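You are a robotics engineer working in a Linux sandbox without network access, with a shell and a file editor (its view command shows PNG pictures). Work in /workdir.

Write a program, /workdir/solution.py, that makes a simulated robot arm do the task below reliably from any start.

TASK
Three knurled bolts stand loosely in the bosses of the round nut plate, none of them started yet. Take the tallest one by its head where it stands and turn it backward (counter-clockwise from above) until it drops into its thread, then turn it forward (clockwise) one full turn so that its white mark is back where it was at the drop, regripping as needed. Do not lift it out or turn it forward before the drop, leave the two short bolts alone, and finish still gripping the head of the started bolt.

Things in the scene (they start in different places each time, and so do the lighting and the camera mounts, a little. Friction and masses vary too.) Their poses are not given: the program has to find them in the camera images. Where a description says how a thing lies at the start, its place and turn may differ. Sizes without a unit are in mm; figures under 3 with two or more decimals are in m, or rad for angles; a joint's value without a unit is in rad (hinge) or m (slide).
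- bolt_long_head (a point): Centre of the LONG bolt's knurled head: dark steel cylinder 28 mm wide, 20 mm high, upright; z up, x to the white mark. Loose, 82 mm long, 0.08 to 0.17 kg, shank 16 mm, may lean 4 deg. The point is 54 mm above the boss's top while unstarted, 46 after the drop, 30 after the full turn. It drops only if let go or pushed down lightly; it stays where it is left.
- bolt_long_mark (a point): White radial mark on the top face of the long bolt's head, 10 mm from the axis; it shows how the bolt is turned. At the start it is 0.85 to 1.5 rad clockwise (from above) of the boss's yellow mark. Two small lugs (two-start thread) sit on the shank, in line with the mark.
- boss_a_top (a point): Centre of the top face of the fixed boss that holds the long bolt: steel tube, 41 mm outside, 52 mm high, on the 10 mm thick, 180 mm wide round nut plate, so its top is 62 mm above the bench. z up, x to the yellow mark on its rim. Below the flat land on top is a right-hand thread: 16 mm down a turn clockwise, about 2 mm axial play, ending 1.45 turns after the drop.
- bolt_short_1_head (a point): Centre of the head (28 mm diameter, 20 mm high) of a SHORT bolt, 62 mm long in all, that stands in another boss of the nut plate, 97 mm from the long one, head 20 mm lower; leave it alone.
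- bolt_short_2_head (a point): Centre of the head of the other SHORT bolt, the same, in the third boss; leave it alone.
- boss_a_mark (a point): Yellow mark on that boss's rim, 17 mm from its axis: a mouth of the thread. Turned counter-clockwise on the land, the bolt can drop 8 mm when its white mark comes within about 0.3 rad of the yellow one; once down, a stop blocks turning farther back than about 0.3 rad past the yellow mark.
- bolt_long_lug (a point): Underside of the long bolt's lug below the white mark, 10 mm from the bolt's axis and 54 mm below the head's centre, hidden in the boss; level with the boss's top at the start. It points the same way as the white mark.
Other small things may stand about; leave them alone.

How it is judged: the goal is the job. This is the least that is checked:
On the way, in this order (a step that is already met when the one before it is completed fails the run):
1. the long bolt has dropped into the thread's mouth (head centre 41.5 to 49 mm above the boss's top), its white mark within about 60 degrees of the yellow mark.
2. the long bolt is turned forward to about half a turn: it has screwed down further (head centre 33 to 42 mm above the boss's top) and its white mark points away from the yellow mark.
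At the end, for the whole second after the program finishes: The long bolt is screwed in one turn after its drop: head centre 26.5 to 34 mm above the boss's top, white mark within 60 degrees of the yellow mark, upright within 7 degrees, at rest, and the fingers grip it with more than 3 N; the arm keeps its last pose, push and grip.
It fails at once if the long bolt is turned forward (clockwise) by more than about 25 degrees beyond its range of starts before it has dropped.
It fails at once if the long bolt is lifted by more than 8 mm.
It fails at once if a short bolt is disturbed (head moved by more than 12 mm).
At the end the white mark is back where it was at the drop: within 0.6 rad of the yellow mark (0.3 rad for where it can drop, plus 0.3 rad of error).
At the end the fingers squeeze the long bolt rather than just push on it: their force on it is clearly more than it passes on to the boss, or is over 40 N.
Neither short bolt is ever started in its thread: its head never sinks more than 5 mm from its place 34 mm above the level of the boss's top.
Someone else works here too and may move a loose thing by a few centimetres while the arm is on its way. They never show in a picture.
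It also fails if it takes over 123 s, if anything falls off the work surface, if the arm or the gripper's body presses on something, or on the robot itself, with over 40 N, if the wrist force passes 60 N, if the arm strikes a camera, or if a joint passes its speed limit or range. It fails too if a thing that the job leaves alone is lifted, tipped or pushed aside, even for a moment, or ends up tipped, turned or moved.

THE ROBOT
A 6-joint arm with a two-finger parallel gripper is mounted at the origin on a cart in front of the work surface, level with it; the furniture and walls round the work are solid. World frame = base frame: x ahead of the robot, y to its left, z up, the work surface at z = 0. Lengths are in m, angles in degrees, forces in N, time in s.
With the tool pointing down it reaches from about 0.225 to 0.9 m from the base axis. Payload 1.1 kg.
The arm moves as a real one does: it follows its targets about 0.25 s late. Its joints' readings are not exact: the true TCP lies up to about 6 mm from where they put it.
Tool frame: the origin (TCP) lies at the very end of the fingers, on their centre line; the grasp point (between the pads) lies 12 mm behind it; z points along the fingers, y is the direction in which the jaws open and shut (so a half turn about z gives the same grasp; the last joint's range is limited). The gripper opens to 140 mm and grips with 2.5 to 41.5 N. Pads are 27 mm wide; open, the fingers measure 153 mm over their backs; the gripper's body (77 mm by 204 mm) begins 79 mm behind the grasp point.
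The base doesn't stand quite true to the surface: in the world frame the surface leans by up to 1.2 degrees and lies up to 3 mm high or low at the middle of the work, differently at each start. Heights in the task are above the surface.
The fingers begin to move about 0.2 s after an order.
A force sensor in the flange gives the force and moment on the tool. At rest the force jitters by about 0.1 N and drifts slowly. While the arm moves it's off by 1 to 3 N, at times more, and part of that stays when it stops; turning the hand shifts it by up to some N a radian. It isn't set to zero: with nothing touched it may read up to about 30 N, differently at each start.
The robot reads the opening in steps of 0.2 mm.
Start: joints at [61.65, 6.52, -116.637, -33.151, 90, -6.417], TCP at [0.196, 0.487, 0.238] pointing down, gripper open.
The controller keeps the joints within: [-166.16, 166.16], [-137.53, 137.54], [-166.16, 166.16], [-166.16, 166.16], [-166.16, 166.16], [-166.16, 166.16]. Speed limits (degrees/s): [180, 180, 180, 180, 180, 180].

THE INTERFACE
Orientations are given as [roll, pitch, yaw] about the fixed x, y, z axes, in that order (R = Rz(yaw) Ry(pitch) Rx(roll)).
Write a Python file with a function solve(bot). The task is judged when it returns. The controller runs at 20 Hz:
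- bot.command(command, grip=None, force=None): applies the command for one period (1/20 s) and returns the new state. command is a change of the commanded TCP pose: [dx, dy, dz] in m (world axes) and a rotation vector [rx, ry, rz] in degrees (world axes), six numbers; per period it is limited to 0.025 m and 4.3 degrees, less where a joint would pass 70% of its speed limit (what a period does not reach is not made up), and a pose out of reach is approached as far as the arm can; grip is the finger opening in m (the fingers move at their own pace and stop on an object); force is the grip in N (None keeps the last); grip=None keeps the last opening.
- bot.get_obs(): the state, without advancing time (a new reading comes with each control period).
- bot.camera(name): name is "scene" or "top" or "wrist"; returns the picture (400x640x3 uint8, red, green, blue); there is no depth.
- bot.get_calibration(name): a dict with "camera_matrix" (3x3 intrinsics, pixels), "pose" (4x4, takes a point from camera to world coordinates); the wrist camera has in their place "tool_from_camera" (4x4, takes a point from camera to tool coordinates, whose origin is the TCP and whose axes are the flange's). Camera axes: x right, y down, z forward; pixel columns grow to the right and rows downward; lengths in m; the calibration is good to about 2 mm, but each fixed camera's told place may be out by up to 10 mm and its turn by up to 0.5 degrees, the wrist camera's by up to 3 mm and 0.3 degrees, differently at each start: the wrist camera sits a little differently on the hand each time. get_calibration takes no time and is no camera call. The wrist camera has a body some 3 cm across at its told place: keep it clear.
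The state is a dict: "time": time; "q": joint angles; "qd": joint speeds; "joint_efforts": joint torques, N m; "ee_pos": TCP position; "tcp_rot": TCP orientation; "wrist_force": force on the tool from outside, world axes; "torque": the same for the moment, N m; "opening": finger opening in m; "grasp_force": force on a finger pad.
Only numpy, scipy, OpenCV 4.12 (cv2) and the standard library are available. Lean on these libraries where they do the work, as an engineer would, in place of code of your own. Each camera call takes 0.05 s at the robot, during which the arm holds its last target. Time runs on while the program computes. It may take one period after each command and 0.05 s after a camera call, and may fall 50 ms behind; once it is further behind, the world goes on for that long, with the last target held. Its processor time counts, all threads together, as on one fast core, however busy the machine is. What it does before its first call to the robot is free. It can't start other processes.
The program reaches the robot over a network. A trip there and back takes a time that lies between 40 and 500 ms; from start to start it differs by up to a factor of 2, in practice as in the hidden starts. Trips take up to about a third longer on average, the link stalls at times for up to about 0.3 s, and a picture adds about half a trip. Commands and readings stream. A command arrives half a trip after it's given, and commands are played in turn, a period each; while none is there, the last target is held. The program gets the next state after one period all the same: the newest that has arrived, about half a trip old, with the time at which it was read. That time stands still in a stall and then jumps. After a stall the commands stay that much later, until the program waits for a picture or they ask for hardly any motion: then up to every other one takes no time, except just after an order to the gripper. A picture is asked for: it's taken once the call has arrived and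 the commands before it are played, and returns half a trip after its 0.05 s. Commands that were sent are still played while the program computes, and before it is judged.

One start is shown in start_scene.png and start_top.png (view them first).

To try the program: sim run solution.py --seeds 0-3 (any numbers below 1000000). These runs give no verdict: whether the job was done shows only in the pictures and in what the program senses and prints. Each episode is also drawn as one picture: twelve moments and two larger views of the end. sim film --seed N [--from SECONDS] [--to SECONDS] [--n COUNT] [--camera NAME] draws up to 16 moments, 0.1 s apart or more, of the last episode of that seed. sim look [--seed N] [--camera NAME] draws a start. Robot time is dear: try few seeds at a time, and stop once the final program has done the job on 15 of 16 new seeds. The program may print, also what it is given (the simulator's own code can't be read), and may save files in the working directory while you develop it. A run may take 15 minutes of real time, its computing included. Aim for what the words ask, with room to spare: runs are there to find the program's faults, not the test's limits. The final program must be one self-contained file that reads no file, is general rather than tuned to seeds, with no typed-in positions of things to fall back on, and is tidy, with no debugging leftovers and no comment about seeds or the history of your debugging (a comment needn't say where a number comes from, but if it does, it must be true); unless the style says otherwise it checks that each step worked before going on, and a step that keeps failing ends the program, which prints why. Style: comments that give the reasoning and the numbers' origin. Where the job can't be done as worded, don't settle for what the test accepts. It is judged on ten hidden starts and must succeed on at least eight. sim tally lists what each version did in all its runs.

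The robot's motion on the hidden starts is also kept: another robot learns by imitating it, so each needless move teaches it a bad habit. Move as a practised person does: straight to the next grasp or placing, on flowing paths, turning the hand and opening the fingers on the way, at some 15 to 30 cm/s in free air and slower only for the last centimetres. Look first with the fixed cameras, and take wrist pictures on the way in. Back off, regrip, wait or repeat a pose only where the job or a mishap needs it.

View /workdir/start_scene.png

View /workdir/start_top.png

```bash
cd /workdir; ls -la; sim --help; sim run --help; sim look --help; sim film --help; nproc; python3 -V
```

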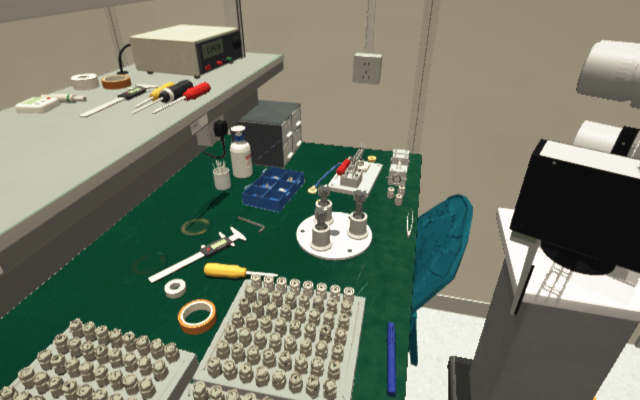

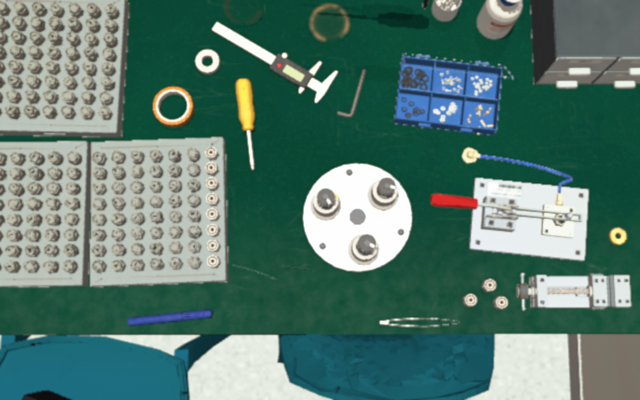

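```text
total 672
drwxr-xr-x  3 agent agent   4096 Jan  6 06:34 .
drwxr-xr-x 23 root  root    4096 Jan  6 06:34 ..
drwxr-xr-x  2 agent agent   4096 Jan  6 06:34 pics
-rw-r--r--  1 agent agent 331504 Jan  1  1970 start_scene.png
-rw-r--r--  1 agent agent 343724 Jan  1  1970 start_top.png
usage: sim [-h] {run,look,film,tally} ...

positional arguments:
  {run,look,film,tally}

options:
  -h, --help            show this help message and exit
usage: sim run [-h] [--seeds SEEDS] [--film] program

positional arguments:
  program

options:
  -h, --help     show this help message and exit
  --seeds SEEDS
  --film
usage: sim look [-h] [--seed SEED] [--camera CAMERA]

options:
  -h, --help       show this help message and exit
  --seed SEED
  --camera CAMERA
usage: sim film [-h] [--seed SEED] [--from START] [--to STOP] [--n N]
                [--camera CAMERA]

options:
  -h, --help       show this help message and exit
  --seed SEED
  --from START
  --to STOP
  --n N
  --camera CAMERA
4
Python 3.13.15
```

```bash
cd /workdir; sim look --seed 0 --camera wrist; sim look --seed 1 --camera top; sim look --seed 2; ls pics; sim tally; python3 -c "
import cv2
a=cv2.imread('start_top.png')[150:290,290:430];b=cv2.imread('start_scene.png')[160:280,275:395]
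cv2.imwrite('z.png',cv2.hconcat([cv2.resize(a,(700,700),interpolation=cv2.INTER_CUBIC),cv2.resize(b,(700,700),interpolation=cv2.INTER_CUBIC)]))"
```

View /workdir/z.png

```text
picture: /workdir/pics/look_1.png
picture: /workdir/pics/look_2.png
picture: /workdir/pics/look_3.png
look_1.png
look_2.png
look_3.png
no runs yet
```

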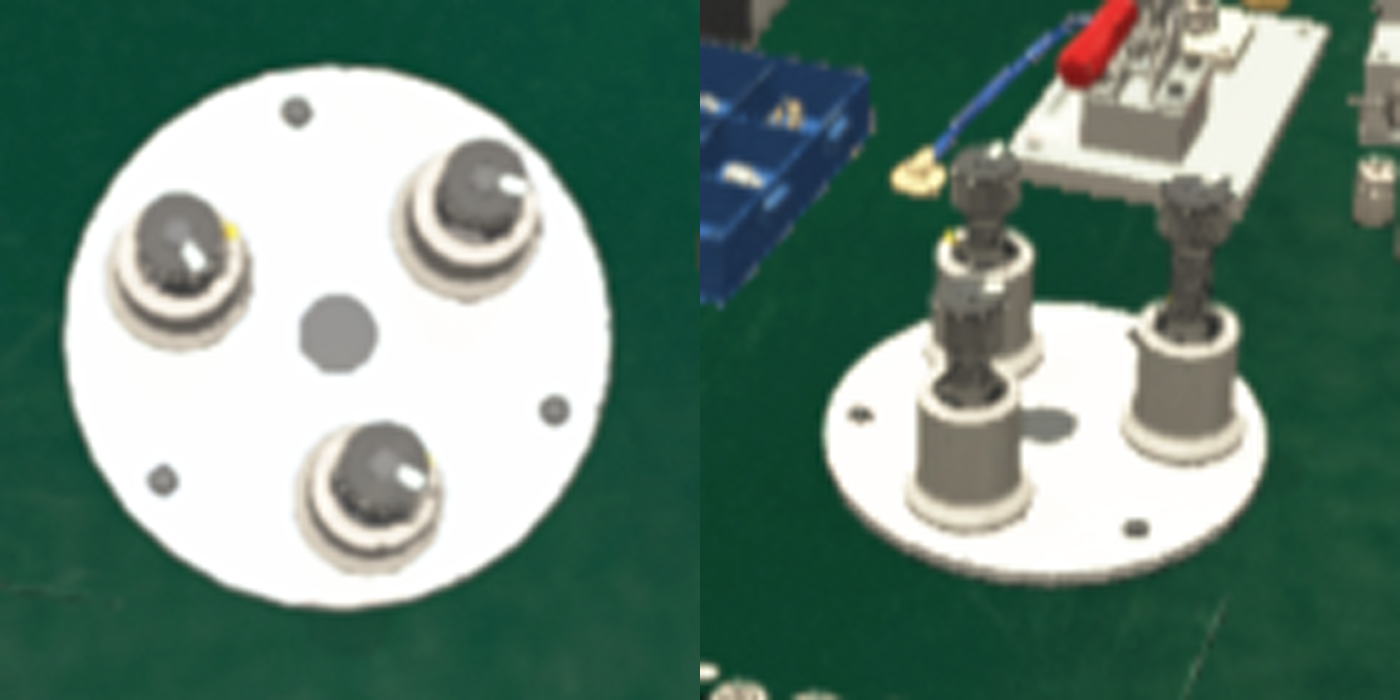

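View /workdir/pics/look_1.png

View /workdir/pics/look_2.png

View /workdir/pics/look_3.png

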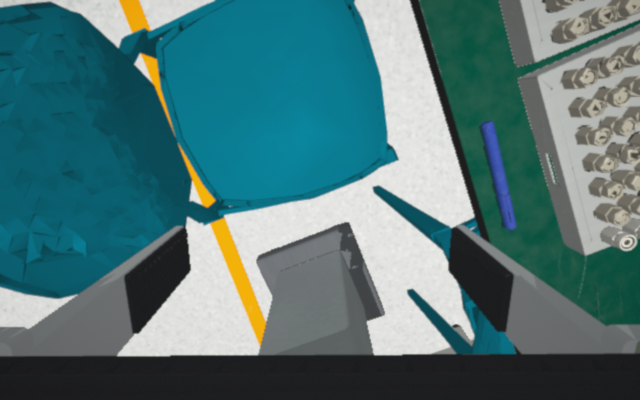

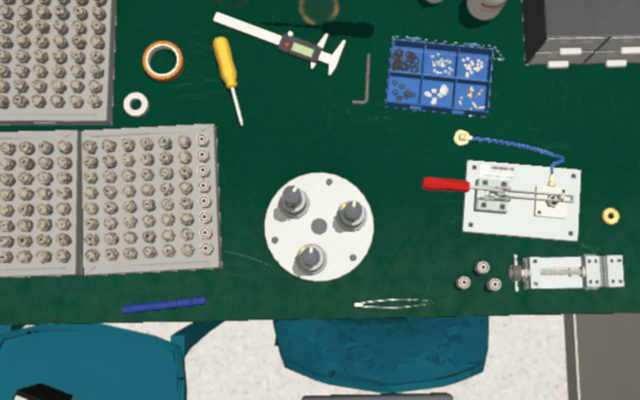

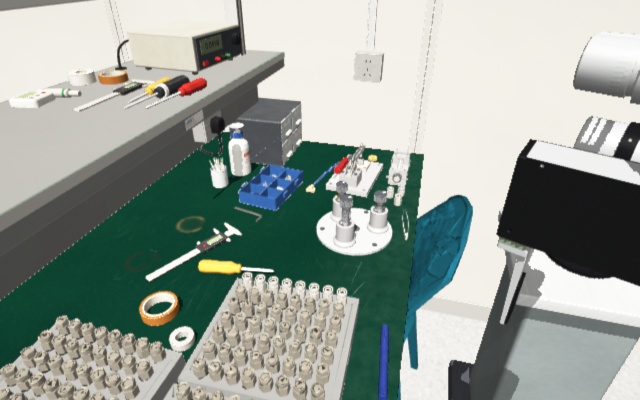

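```bash
cd /workdir; mkdir -p d; cat > probe0.py <<'E'
import numpy as np, pickle, time, os
def solve(bot):
    np.set_printoptions(precision=4, suppress=True)
    o=bot.get_obs(); print(o)
    D={'obs':o}
    for n in ('top','scene','wrist'):
        D[n]=bot.camera(n); D[n+'_c']=bot.get_calibration(n); print(n,D[n+'_c'],bot.get_obs()['time'])
    k=len([f for f in os.listdir('d') if f.startswith('s')])
    pickle.dump(D,open('d/s%d_%d.pkl'%(k,time.time()*1000%100000),'wb'))
E
sim run probe0.py --seeds 0-1; ls d
```

```text
seed 0: ran (2.73 s)
  peaks (forces smoothed over 0.04 s; joint_speed as a share of its limit): {'wrist_N': 0.02, 'joint_speed': 0.0}
  printed:
    {'time': 0.0, 'q': array([  61.6502,    6.5592, -116.7094,  -33.1033,   90.0005,   -6.4177]), 'qd': array([ 0.056 , -0.0169, -0.0931,  0.066 , -0.0702,  0.0111]), 'joint_efforts': array([ -0.0254, -12.8726,  10.1424,  -2.1549,  -0.0107,   0.0088]), 'ee_pos': array([0.1957, 0.4863, 0.2374]), 'tcp_rot': array([-179.981 ,    0.1643,   68.0679]), 'wrist_force': array([ 2.2308,  4.029 , -6.7321]), 'torque': array([ 0.0988, -0.1289, -0.0439]), 'grasp_force': 0.0, 'opening': 0.13962}
    top {'camera_matrix': array([[860.856 ,   0.    , 332.798 ],
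           [  0.    , 860.856 , 189.7622],
           [  0.    ,   0.    ,   1.    ]]), 'pose': array([[-0.0002, -0.9874,  0.1584,  0.375 ],
           [-1.    ,  0.0017,  0.0091,  0.1131],
           [-0.0092, -0.1583, -0.9873,  1.4326],
           [ 0.    ,  0.    ,  0.    ,  1.    ]])} 0.3333
    scene {'camera_matrix': array([[394.3722,   0.    , 322.5171],
           [  0.    , 394.3722, 192.1812],
           [  0.    ,   0.    ,   1.    ]]), 'pose': array([[-0.9752, -0.0956,  0.1996,  0.3791],
           [-0.2203,  0.5056, -0.8342,  0.7949],
           [-0.0211, -0.8575, -0.5141,  0.5624],
           [ 0.    ,  0.    ,  0.    ,  1.    ]])} 0.8083
    wrist {'camera_matrix': array([[340.0967,   0.    , 322.6105],
           [  0.    , 340.0967, 196.4519],
           [  0.    ,   0.    ,   1.    ]]), 'tool_from_camera': array([[-0.0007, -0.971 , -0.2392,  0.0687],
           [ 1.    , -0.0008,  0.0006,  0.0024],
           [-0.0007, -0.2392,  0.971 , -0.1737],
           [ 0.    ,  0.    ,  0.    ,  1.    ]])} 1.2917
seed 1: ran (3.03 s)
  peaks (forces smoothed over 0.04 s; joint_speed as a share of its limit): {'wrist_N': 0.02, 'joint_speed': 0.0}
  printed:
    {'time': 0.0, 'q': array([  61.6511,    6.5586, -116.7106,  -33.1033,   90.0009,   -6.417 ]), 'qd': array([-0.025 ,  0.0065, -0.0158, -0.0443,  0.1045,  0.0652]), 'joint_efforts': array([ -0.1956, -12.6088,  10.2687,  -2.1676,   0.0059,   0.0203]), 'ee_pos': array([0.1957, 0.4863, 0.2374]), 'tcp_rot': array([-179.9806,    0.1648,   68.0681]), 'wrist_force': array([ 0.5285, -4.0253, -1.7409]), 'torque': array([-0.0386,  0.0187, -0.0466]), 'grasp_force': 0.0, 'opening': 0.13962}
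    top {'camera_matrix': array([[860.856 ,   0.    , 332.798 ],
           [  0.    , 860.856 , 189.7622],
           [  0.    ,   0.    ,   1.    ]]), 'pose': array([[-0.019 , -0.9928,  0.1183,  0.3929],
           [-0.9998,  0.0185, -0.0051,  0.1214],
           [ 0.0029, -0.1184, -0.993 ,  1.4251],
           [ 0.    ,  0.    ,  0.    ,  1.    ]])} 0.4
    scene {'camera_matrix': array([[394.3722,   0.    , 322.5171],
           [  0.    , 394.3722, 192.1812],
           [  0.    ,   0.    ,   1.    ]]), 'pose': array([[-0.962 , -0.1509,  0.2275,  0.406 ],
           [-0.2728,  0.4951, -0.8249,  0.8212],
           [ 0.0119, -0.8556, -0.5175,  0.5528],
           [ 0.    ,  0.    ,  0.    ,  1.    ]])} 0.9667
    wrist {'camera_matrix': array([[340.0967,   0.    , 322.6105],
           [  0.    , 340.0967, 196.4519],
           [  0.    ,   0.    ,   1.    ]]), 'tool_from_camera': array([[-0.0007, -0.971 , -0.2392,  0.0687],
           [ 1.    , -0.0008,  0.0006,  0.0024],
           [-0.0007, -0.2392,  0.971 , -0.1737],
           [ 0.    ,  0.    ,  0.    ,  1.    ]])} 1.55
2 run
s0_21140.pkl
s1_21601.pkl
```

```bash
cd /workdir; for s in 3 4 5 6 7 8 9 10 11 12 13 14; do sim look --seed $s --camera top >/dev/null; done; ls pics; python3 -c "
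import cv2,numpy as np
ims=[cv2.resize(cv2.imread('pics/look_%d.png'%i)[110:330,210:470],None,fx=1.8,fy=1.8,interpolation=cv2.INTER_CUBIC) for i in range(4,16)]
cv2.imwrite('z.png',cv2.vconcat([cv2.hconcat(ims[i:i+4]) for i in (0,4,8)]))"
```

View /workdir/z.png

```text
look_1.png
look_10.png
look_11.png
look_12.png
look_13.png
look_14.png
look_15.png
look_2.png
look_3.png
look_4.png
look_5.png
look_6.png
look_7.png
look_8.png
look_9.png
```

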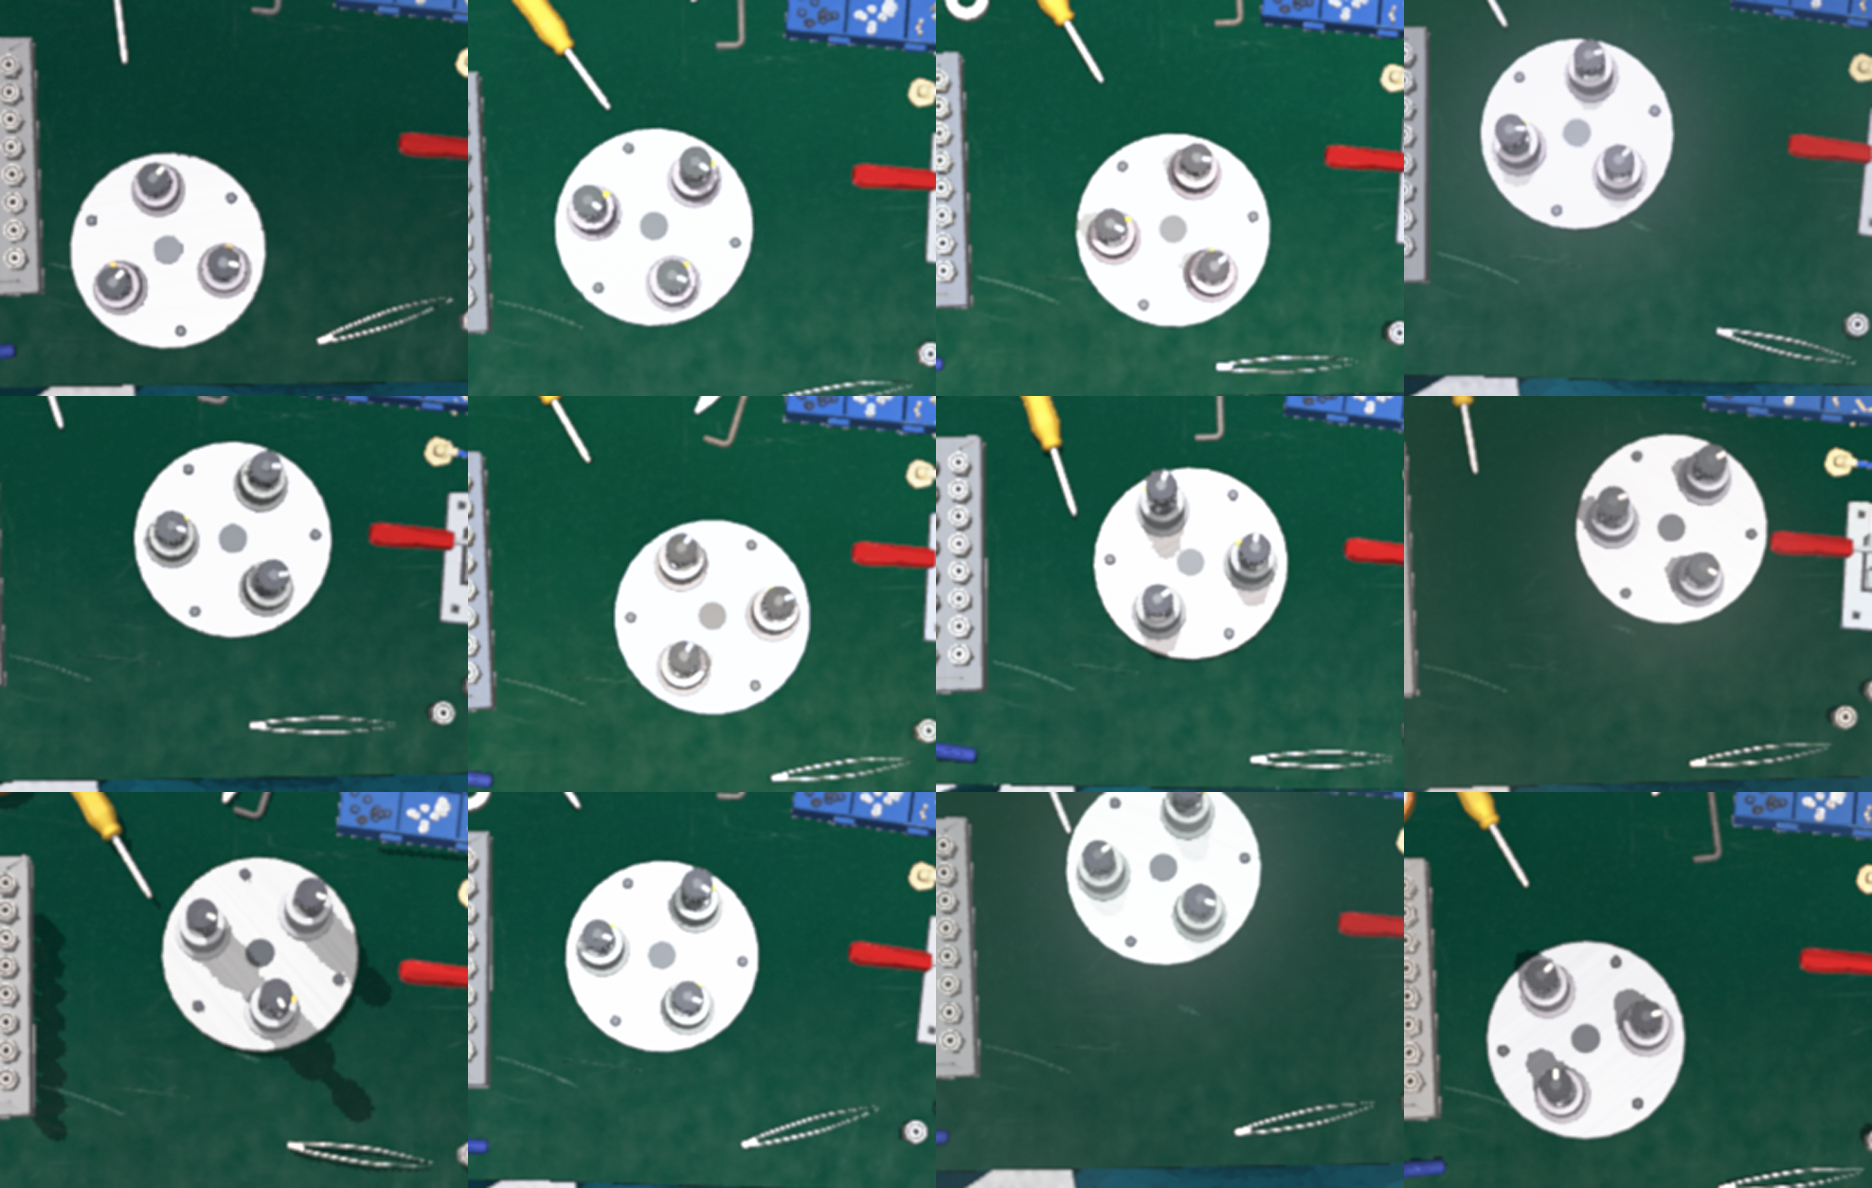

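```bash
cd /workdir; cat > lib0.py <<'E'
import numpy as np, cv2
from scipy.spatial.transform import Rotation as Rot
cv2.setNumThreads(1)
DT=0.05
class View:
    def __init__(s,img,K,pose): s.img=img; s.K=np.asarray(K); s.pose=np.asarray(pose)
    def project(s,p):
        c=(np.asarray(p)-s.pose[:3,3])@s.pose[:3,:3]
        return c[...,:2]/c[...,2:]*np.diag(s.K)[:2]+s.K[:2,2]
    def sample(s,p,img=None):
        uv=s.project(p).astype(np.float32)
        return cv2.remap(s.img if img is None else img,uv[...,0],uv[...,1],cv2.INTER_LINEAR)
    def on_plane(s,uv,z):
        d=s.pose[:3,:3]@np.linalg.solve(s.K,[uv[0],uv[1],1.])
        return s.pose[:3,3]+d*(z-s.pose[2,3])/d[2]
def find_plate(v,near,reach):
    g=np.arange(-reach-.11,reach+.11,.002)
    P=np.stack(np.broadcast_arrays(near[0]+g[:,None],near[1]+g[None],.01),-1)
    w=np.clip((v.sample(P).min(2).astype(np.float32)-70)/70,0,1)
    k=np.arange(-52,53)*.002; r=np.hypot(k[:,None],k[None])
    a=(r>.08)&(r<.089); b=(r>.091)&(r<.1)
    s=cv2.filter2D(w,-1,(a/a.sum()-b/b.sum()).astype(np.float32))[55:-55,55:-55]
    i,j=np.unravel_index(s.argmax(),s.shape)
    return P[i+55,j+55,:2],s.max()
A=np.linspace(0,2*np.pi,24,endpoint=False); C=np.c_[np.cos(A),np.sin(A),0*A]
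def render(v,c,th):
    lab=np.zeros(v.img.shape[:2],np.uint8)
    def cyl(xy,r,z0,z1,side,top):
        lo,hi=[np.int32(v.project(r*C+[*xy,z])*16) for z in (z0,z1)]
        cv2.fillConvexPoly(lab,cv2.convexHull(np.r_[lo,hi]),side,shift=4); cv2.fillConvexPoly(lab,hi,top,shift=4)
    cyl(c,.09,0,.01,1,1); cyl(c,.013,.01,.01,5,5)
    B=[c+.056*np.array([np.cos(th+k*2*np.pi/3),np.sin(th+k*2*np.pi/3)]) for k in range(3)]
    for k in sorted(range(3),key=lambda k:-np.linalg.norm(B[k]-v.pose[:2,3])):
        h=.116 if k==0 else .096
        cyl(B[k],.024,.01,.016,2,3); cyl(B[k],.0205,.016,.062,2,3); cyl(B[k],.014,.062,.062,4,4); cyl(B[k],.008,.062,h,4,4); cyl(B[k],.014,h-.01,h+.01,4,4)
    return lab
def misfit(v,c,th):
    uv=v.project(np.r_[.1*C+[*c,0],.1*C+[*c,.135]]); x0,y0=np.maximum(uv.min(0),0).astype(int); x1,y1=uv.max(0).astype(int)
    lab=render(v,c,th)[y0:y1,x0:x1].ravel(); im=v.img[y0:y1,x0:x1].reshape(-1,3).astype(np.float32)
    n=np.bincount(lab,minlength=6)+1e-9
    m=np.stack([np.bincount(lab,im[:,i],6) for i in range(3)],1)/n[:,None]
    return np.minimum(np.abs(im-m[lab]).sum(1),120).mean()
def coarse(top,scene):
    c,s=find_plate(top,top.on_plane((320,200),0),.3)
    ths=np.radians(np.arange(0,120,3)); th=ths[np.argmin([misfit(top,c,t) for t in ths])]
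    c2,s2=find_plate(scene,c,.04)
    e=[(misfit(top,c,th+k*2*np.pi/3),misfit(scene,c2,th+k*2*np.pi/3)) for k in range(3)]
    k=np.argmin(np.sum(e,1)); print(c,s,c2,s2,np.degrees(th),k,np.round(e,2).tolist())
    return c,c2,th+k*2*np.pi/3
def down(yaw): return Rot.from_euler('xyz',[180,0,yaw],degrees=True)
E
cat > probe1.py <<'E'
exec(open('lib0.py').read())
import pickle,time,os
def solve(bot):
    np.set_printoptions(precision=4, suppress=True)
    D={'log':[],'w':[]}
    o=bot.get_obs()
    V={}
    for n in ('top','scene'):
        D[n]=bot.camera(n); D[n+'_c']=c=bot.get_calibration(n); V[n]=View(D[n],c['camera_matrix'],c['pose'])
    D['wrist_c']=bot.get_calibration('wrist')
    c,c2,th=coarse(V['top'],V['scene']); D['coarse']=c,c2,th
    b=c+.056*np.array([np.cos(th),np.sin(th)])
    S={'p':np.array(o['ee_pos']),'y':o['tcp_rot'][2]}
    def move(p,y,T,g=None):
        n=int(T/DT); p0,y0=S['p'],S['y']
        for i in range(1,n+1):
            u=i/n; s=u**3*(10-15*u+6*u*u); pp=p0+(np.array(p)-p0)*s; yy=y0+(y-y0)*s
            ob=bot.command([*(pp-S['p']),0,0,yy-S['y']],g); S['p'],S['y']=pp,yy; D['log'].append((pp,yy,ob))
    def snap():
        move(S['p'],S['y'],.5); im=bot.camera('wrist'); D['w'].append((im,bot.get_obs())); ob=bot.get_obs(); print(S,ob['ee_pos'],ob['tcp_rot'],ob['q'],ob['wrist_force'],ob['time'])
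    move([*b,.19],90,2.8,.06); snap()
    move([*b,.14],90,.8); snap()
    move([*b,.14],0,2.2); snap()
    move([*b,.14],-90,2.2); snap()
    pickle.dump(D,open('d/p%d.pkl'%(time.time()*10%1000000),'wb'))
E
python3 - <<'E'
from lib0 import *
import pickle,glob,time
out=[]
for f in sorted(glob.glob('d/s*')):
    D=pickle.load(open(f,'rb')); V=[View(D[n],D[n+'_c']['camera_matrix'],D[n+'_c']['pose']) for n in('top','scene')]
    t=time.time();c,c2,th=coarse(*V);print(time.time()-t)
    for v,cc in zip(V,(c,c2)):
        l=render(v,cc,th); u=v.project([*cc,.04]).astype(int); sl=np.s_[u[1]-70:u[1]+70,u[0]-70:u[0]+70]
        im=cv2.resize(v.img[sl][...,::-1],None,fx=3,fy=3); L=cv2.resize(l[sl],None,fx=3,fy=3,interpolation=0)
        im[(L!=np.roll(L,1,0))|(L!=np.roll(L,1,1))]=(0,0,255); out.append(im)
cv2.imwrite('z.png',cv2.hconcat(out))
E
```

View /workdir/z.png

```text
[0.6173212  0.12979015] 0.9257913 [0.6033212  0.12979015] 0.6871296 69.0 0 [[37.13, 77.56], [37.55, 79.26], [37.56, 79.34]]
0.0842595100402832
[0.5019061  0.13768462] 0.98417765 [0.5119061  0.13768462] 0.7436135 45.0 0 [[38.99, 87.77], [39.09, 90.4], [39.2, 87.64]]
0.08138275146484375
```

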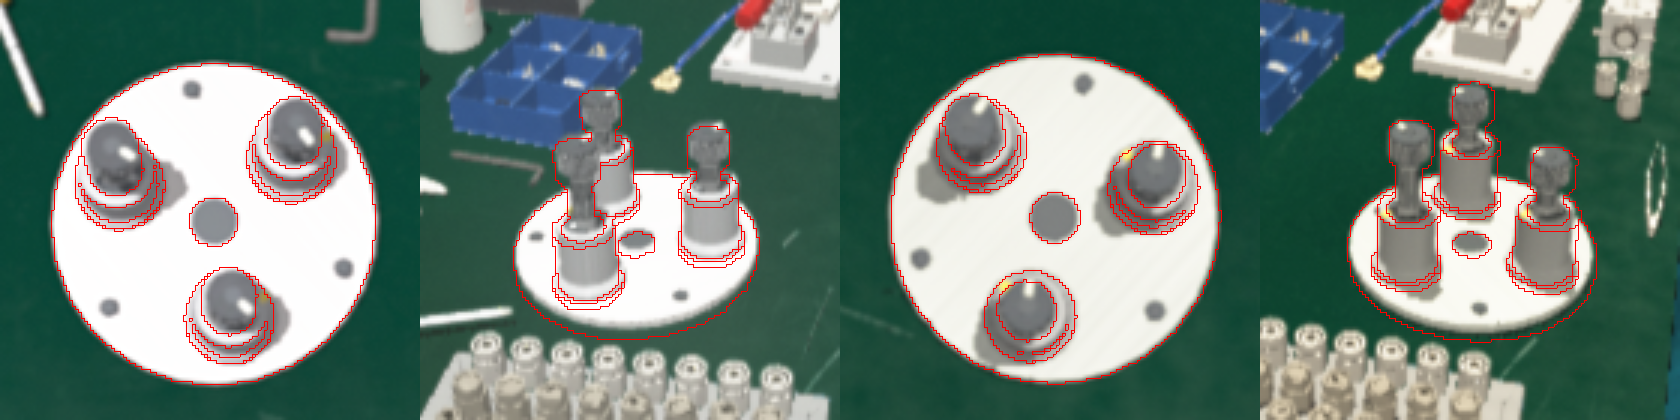

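```bash
cd /workdir; sed -i "s/exec(open('lib0.py').read())//" probe1.py; cat lib0.py probe1.py > p1.py; sim run p1.py --seeds 0,1,11; python3 - <<'E'
import pickle,glob,cv2
R=[]
for f in sorted(glob.glob('d/p*')):
    D=pickle.load(open(f,'rb')); R.append(cv2.hconcat([w[0][...,::-1] for w in D['w'][:3]]))
cv2.imwrite('z.png',cv2.vconcat(R))
E
```

View /workdir/z.png

```text
seed 0: ran (14.22 s, 0.09 s of it while the program computed)
  peaks (forces smoothed over 0.04 s; joint_speed as a share of its limit): {'wrist_N': 0.41, 'joint_speed': 0.41}
  printed:
    [0.6173 0.1298] 0.9257913 [0.6033 0.1298] 0.6871296 69.0 0 [[37.13, 77.56], [37.55, 79.26], [37.56, 79.34]]
    {'p': array([0.6374, 0.1821, 0.19  ]), 'y': np.float64(90.0)} [0.6377 0.1828 0.1911] [179.9983   0.0046  90.0064] [ 10.9254  26.1292 -98.0325 -34.1625  89.9951 -79.081 ] [ 0.0023  4.4526 -6.8961] 4.6333
    {'p': array([0.6374, 0.1821, 0.14  ]), 'y': np.float64(90.0)} [0.6378 0.1828 0.1413] [179.9859   0.0021  90.0002] [  10.9169   30.1735 -100.7026  -40.8896   89.9953  -79.0834] [ 0.245   4.3304 -6.7768] 6.4167
    {'p': array([0.6374, 0.1821, 0.14  ]), 'y': np.float64(0.0)} [0.6378 0.1827 0.1411] [179.9892  -0.0006   0.0126] [  10.917    30.1894 -100.7094  -40.8974   89.9892   10.9044] [ 6.241  -0.1302 -6.3292] 9.6
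    {'p': array([0.6374, 0.1821, 0.14  ]), 'y': np.float64(-90.0)} [0.6378 0.1826 0.1411] [179.9965   0.0046 -90.0025] [  10.9015   30.1893 -100.7097  -40.8965   90.0052  100.904 ] [ 2.1347 -5.8444 -6.3454] 12.7833
seed 1: ran (14.81 s, 0.1 s of it while the program computed)
  peaks (forces smoothed over 0.04 s; joint_speed as a share of its limit): {'wrist_N': 0.39, 'joint_speed': 0.41}
  printed:
    [0.5019 0.1377] 0.98417765 [0.5119 0.1377] 0.7436135 45.0 0 [[38.99, 87.77], [39.09, 90.4], [39.2, 87.64]]
    {'p': array([0.5415, 0.1773, 0.19  ]), 'y': np.float64(90.0)} [0.5418 0.178  0.1911] [179.9959   0.0043  90.0051] [  12.2848   15.9135 -113.5023  -39.4189   89.9949  -77.7203] [ 1.0699 -2.6694 -1.799 ] 4.9083
    {'p': array([0.5415, 0.1773, 0.14  ]), 'y': np.float64(90.0)} [0.5419 0.178  0.1413] [179.9849   0.0066  89.9996] [  12.2776   20.8721 -116.4145  -47.3001   89.9904  -77.722 ] [ 1.4775 -2.8218 -1.4712] 6.7833
    {'p': array([0.5415, 0.1773, 0.14  ]), 'y': np.float64(0.0)} [0.5419 0.178  0.1411] [179.9995   0.0019   0.0105] [  12.2772   20.8883 -116.4211  -47.3074   89.9999   12.2667] [-3.4132 -4.0057 -1.3184] 10.0583
    {'p': array([0.5415, 0.1773, 0.14  ]), 'y': np.float64(-90.0)} [0.5419 0.1779 0.1411] [179.9959   0.0068 -90.0058] [  12.2611   20.8885 -116.4212  -47.3071   90.0075  102.2669] [-4.4415  0.9692 -1.2384] 13.3417
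seed 11: ran (14.13 s, 0.09 s of it while the program computed)
  peaks (forces smoothed over 0.04 s; joint_speed as a share of its limit): {'wrist_N': 0.39, 'joint_speed': 0.41}
  printed:
    [0.5815 0.0819] 0.97413826 [0.5895 0.0919] 0.67799276 72.0 1 [[52.81, 104.03], [52.1, 103.75], [52.26, 104.46]]
    {'p': array([0.5267, 0.0703, 0.19  ]), 'y': np.float64(90.0)} [0.5267 0.0705 0.1902] [179.9996   0.0049  90.0082] [   1.2904   11.6245 -119.5109  -41.1357   89.9951  -88.7179] [-2.7676  2.0062 -2.218 ] 4.5917
    {'p': array([0.5267, 0.0703, 0.14  ]), 'y': np.float64(90.0)} [0.5268 0.0704 0.1404] [179.9828   0.0046  90.001 ] [   1.2797   17.0663 -122.5721  -49.6554   89.995   -88.7212] [-2.7891  1.9557 -1.7354] 6.3667
    {'p': array([0.5267, 0.0703, 0.14  ]), 'y': np.float64(0.0)} [0.5268 0.0704 0.1402] [179.9894  -0.0002   0.013 ] [   1.2797   17.0853 -122.579   -49.6642   89.9894    1.2667] [-4.564   2.9867 -1.9432] 9.5333
    {'p': array([0.5267, 0.0703, 0.14  ]), 'y': np.float64(-90.0)} [0.5268 0.0703 0.1402] [179.9998   0.0061 -90.0027] [   1.2623   17.0852 -122.5791  -49.6641   90.0061   91.265 ] [-3.1536  4.594  -2.0617] 12.7
seed 0 drawn, picture: /workdir/pics/film_5_0.png
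seed 1 drawn, picture: /workdir/pics/film_5_1.png
seed 11 drawn, picture: /workdir/pics/film_5_11.png
3 run
```

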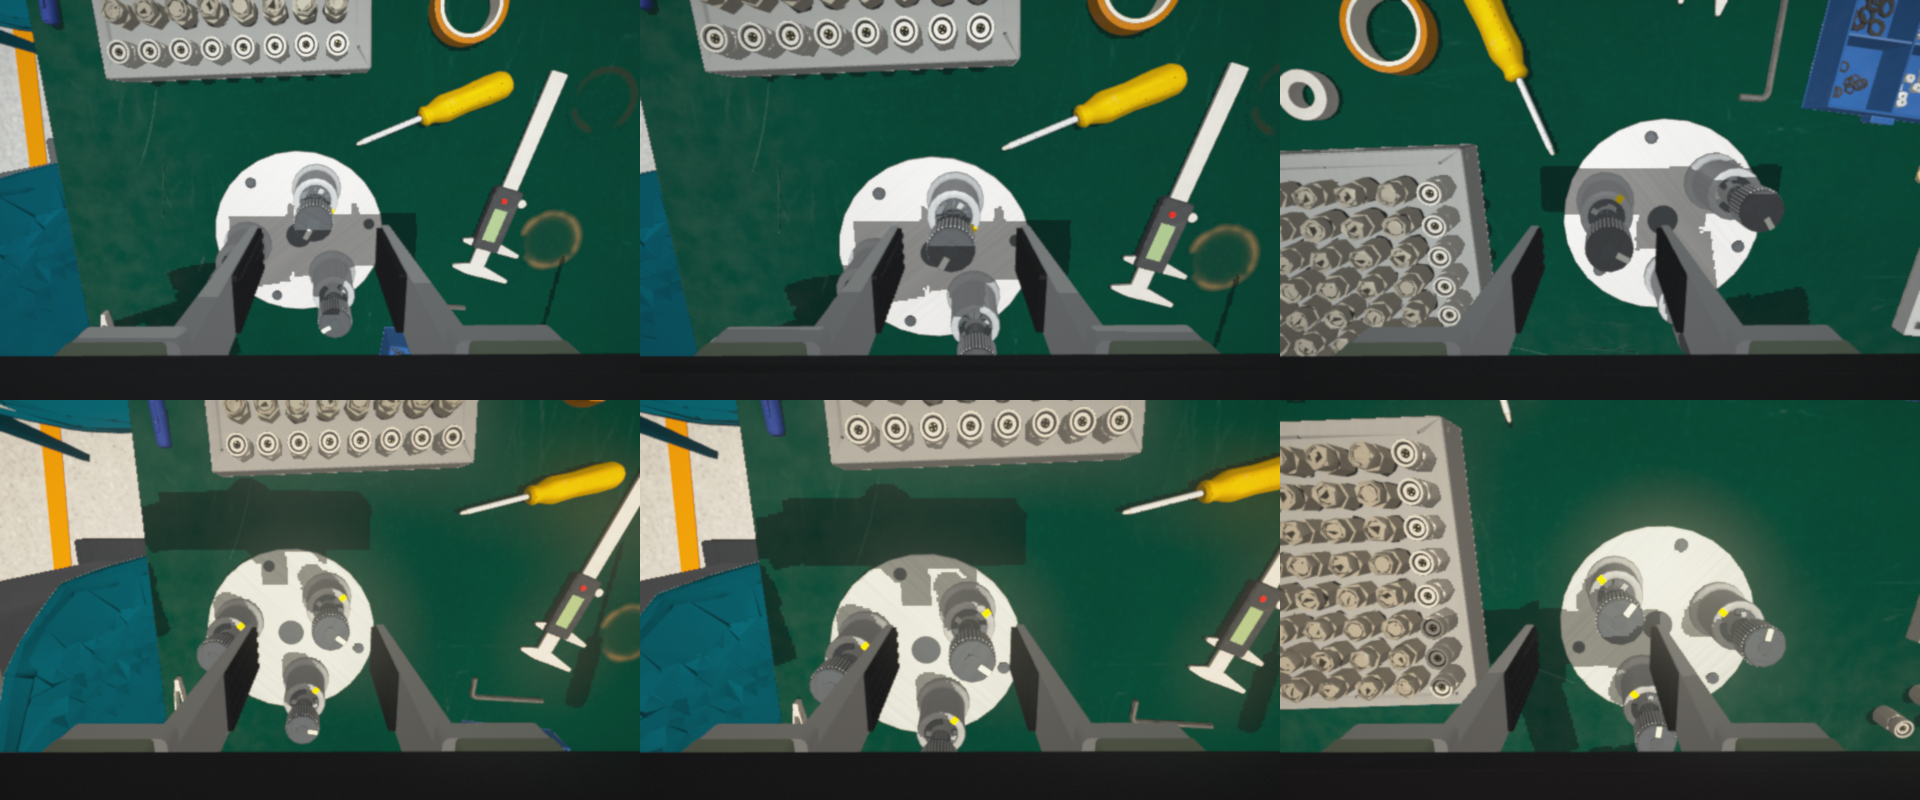

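```bash
cd /workdir; ls d; python3 - <<'E'
import pickle,glob,cv2
R=[]
for f in sorted(glob.glob('d/p*')):
    D=pickle.load(open(f,'rb')); print(D['coarse']); R.append(cv2.hconcat([cv2.resize(w[0][140:350,225:425,::-1],None,fx=3.3,fy=3.3,interpolation=cv2.INTER_CUBIC) for w in D['w'][1:]]))
cv2.imwrite('z.png',cv2.vconcat(R))
E
```

View /workdir/z.png

```text
p174683.pkl
p174699.pkl
s0_21140.pkl
s1_21601.pkl
(array([0.6173212 , 0.12979015]), array([0.6033212 , 0.12979015]), np.float64(1.2042771838760873))
(array([0.5019061 , 0.13768462]), array([0.5119061 , 0.13768462]), np.float64(0.7853981633974483))
```

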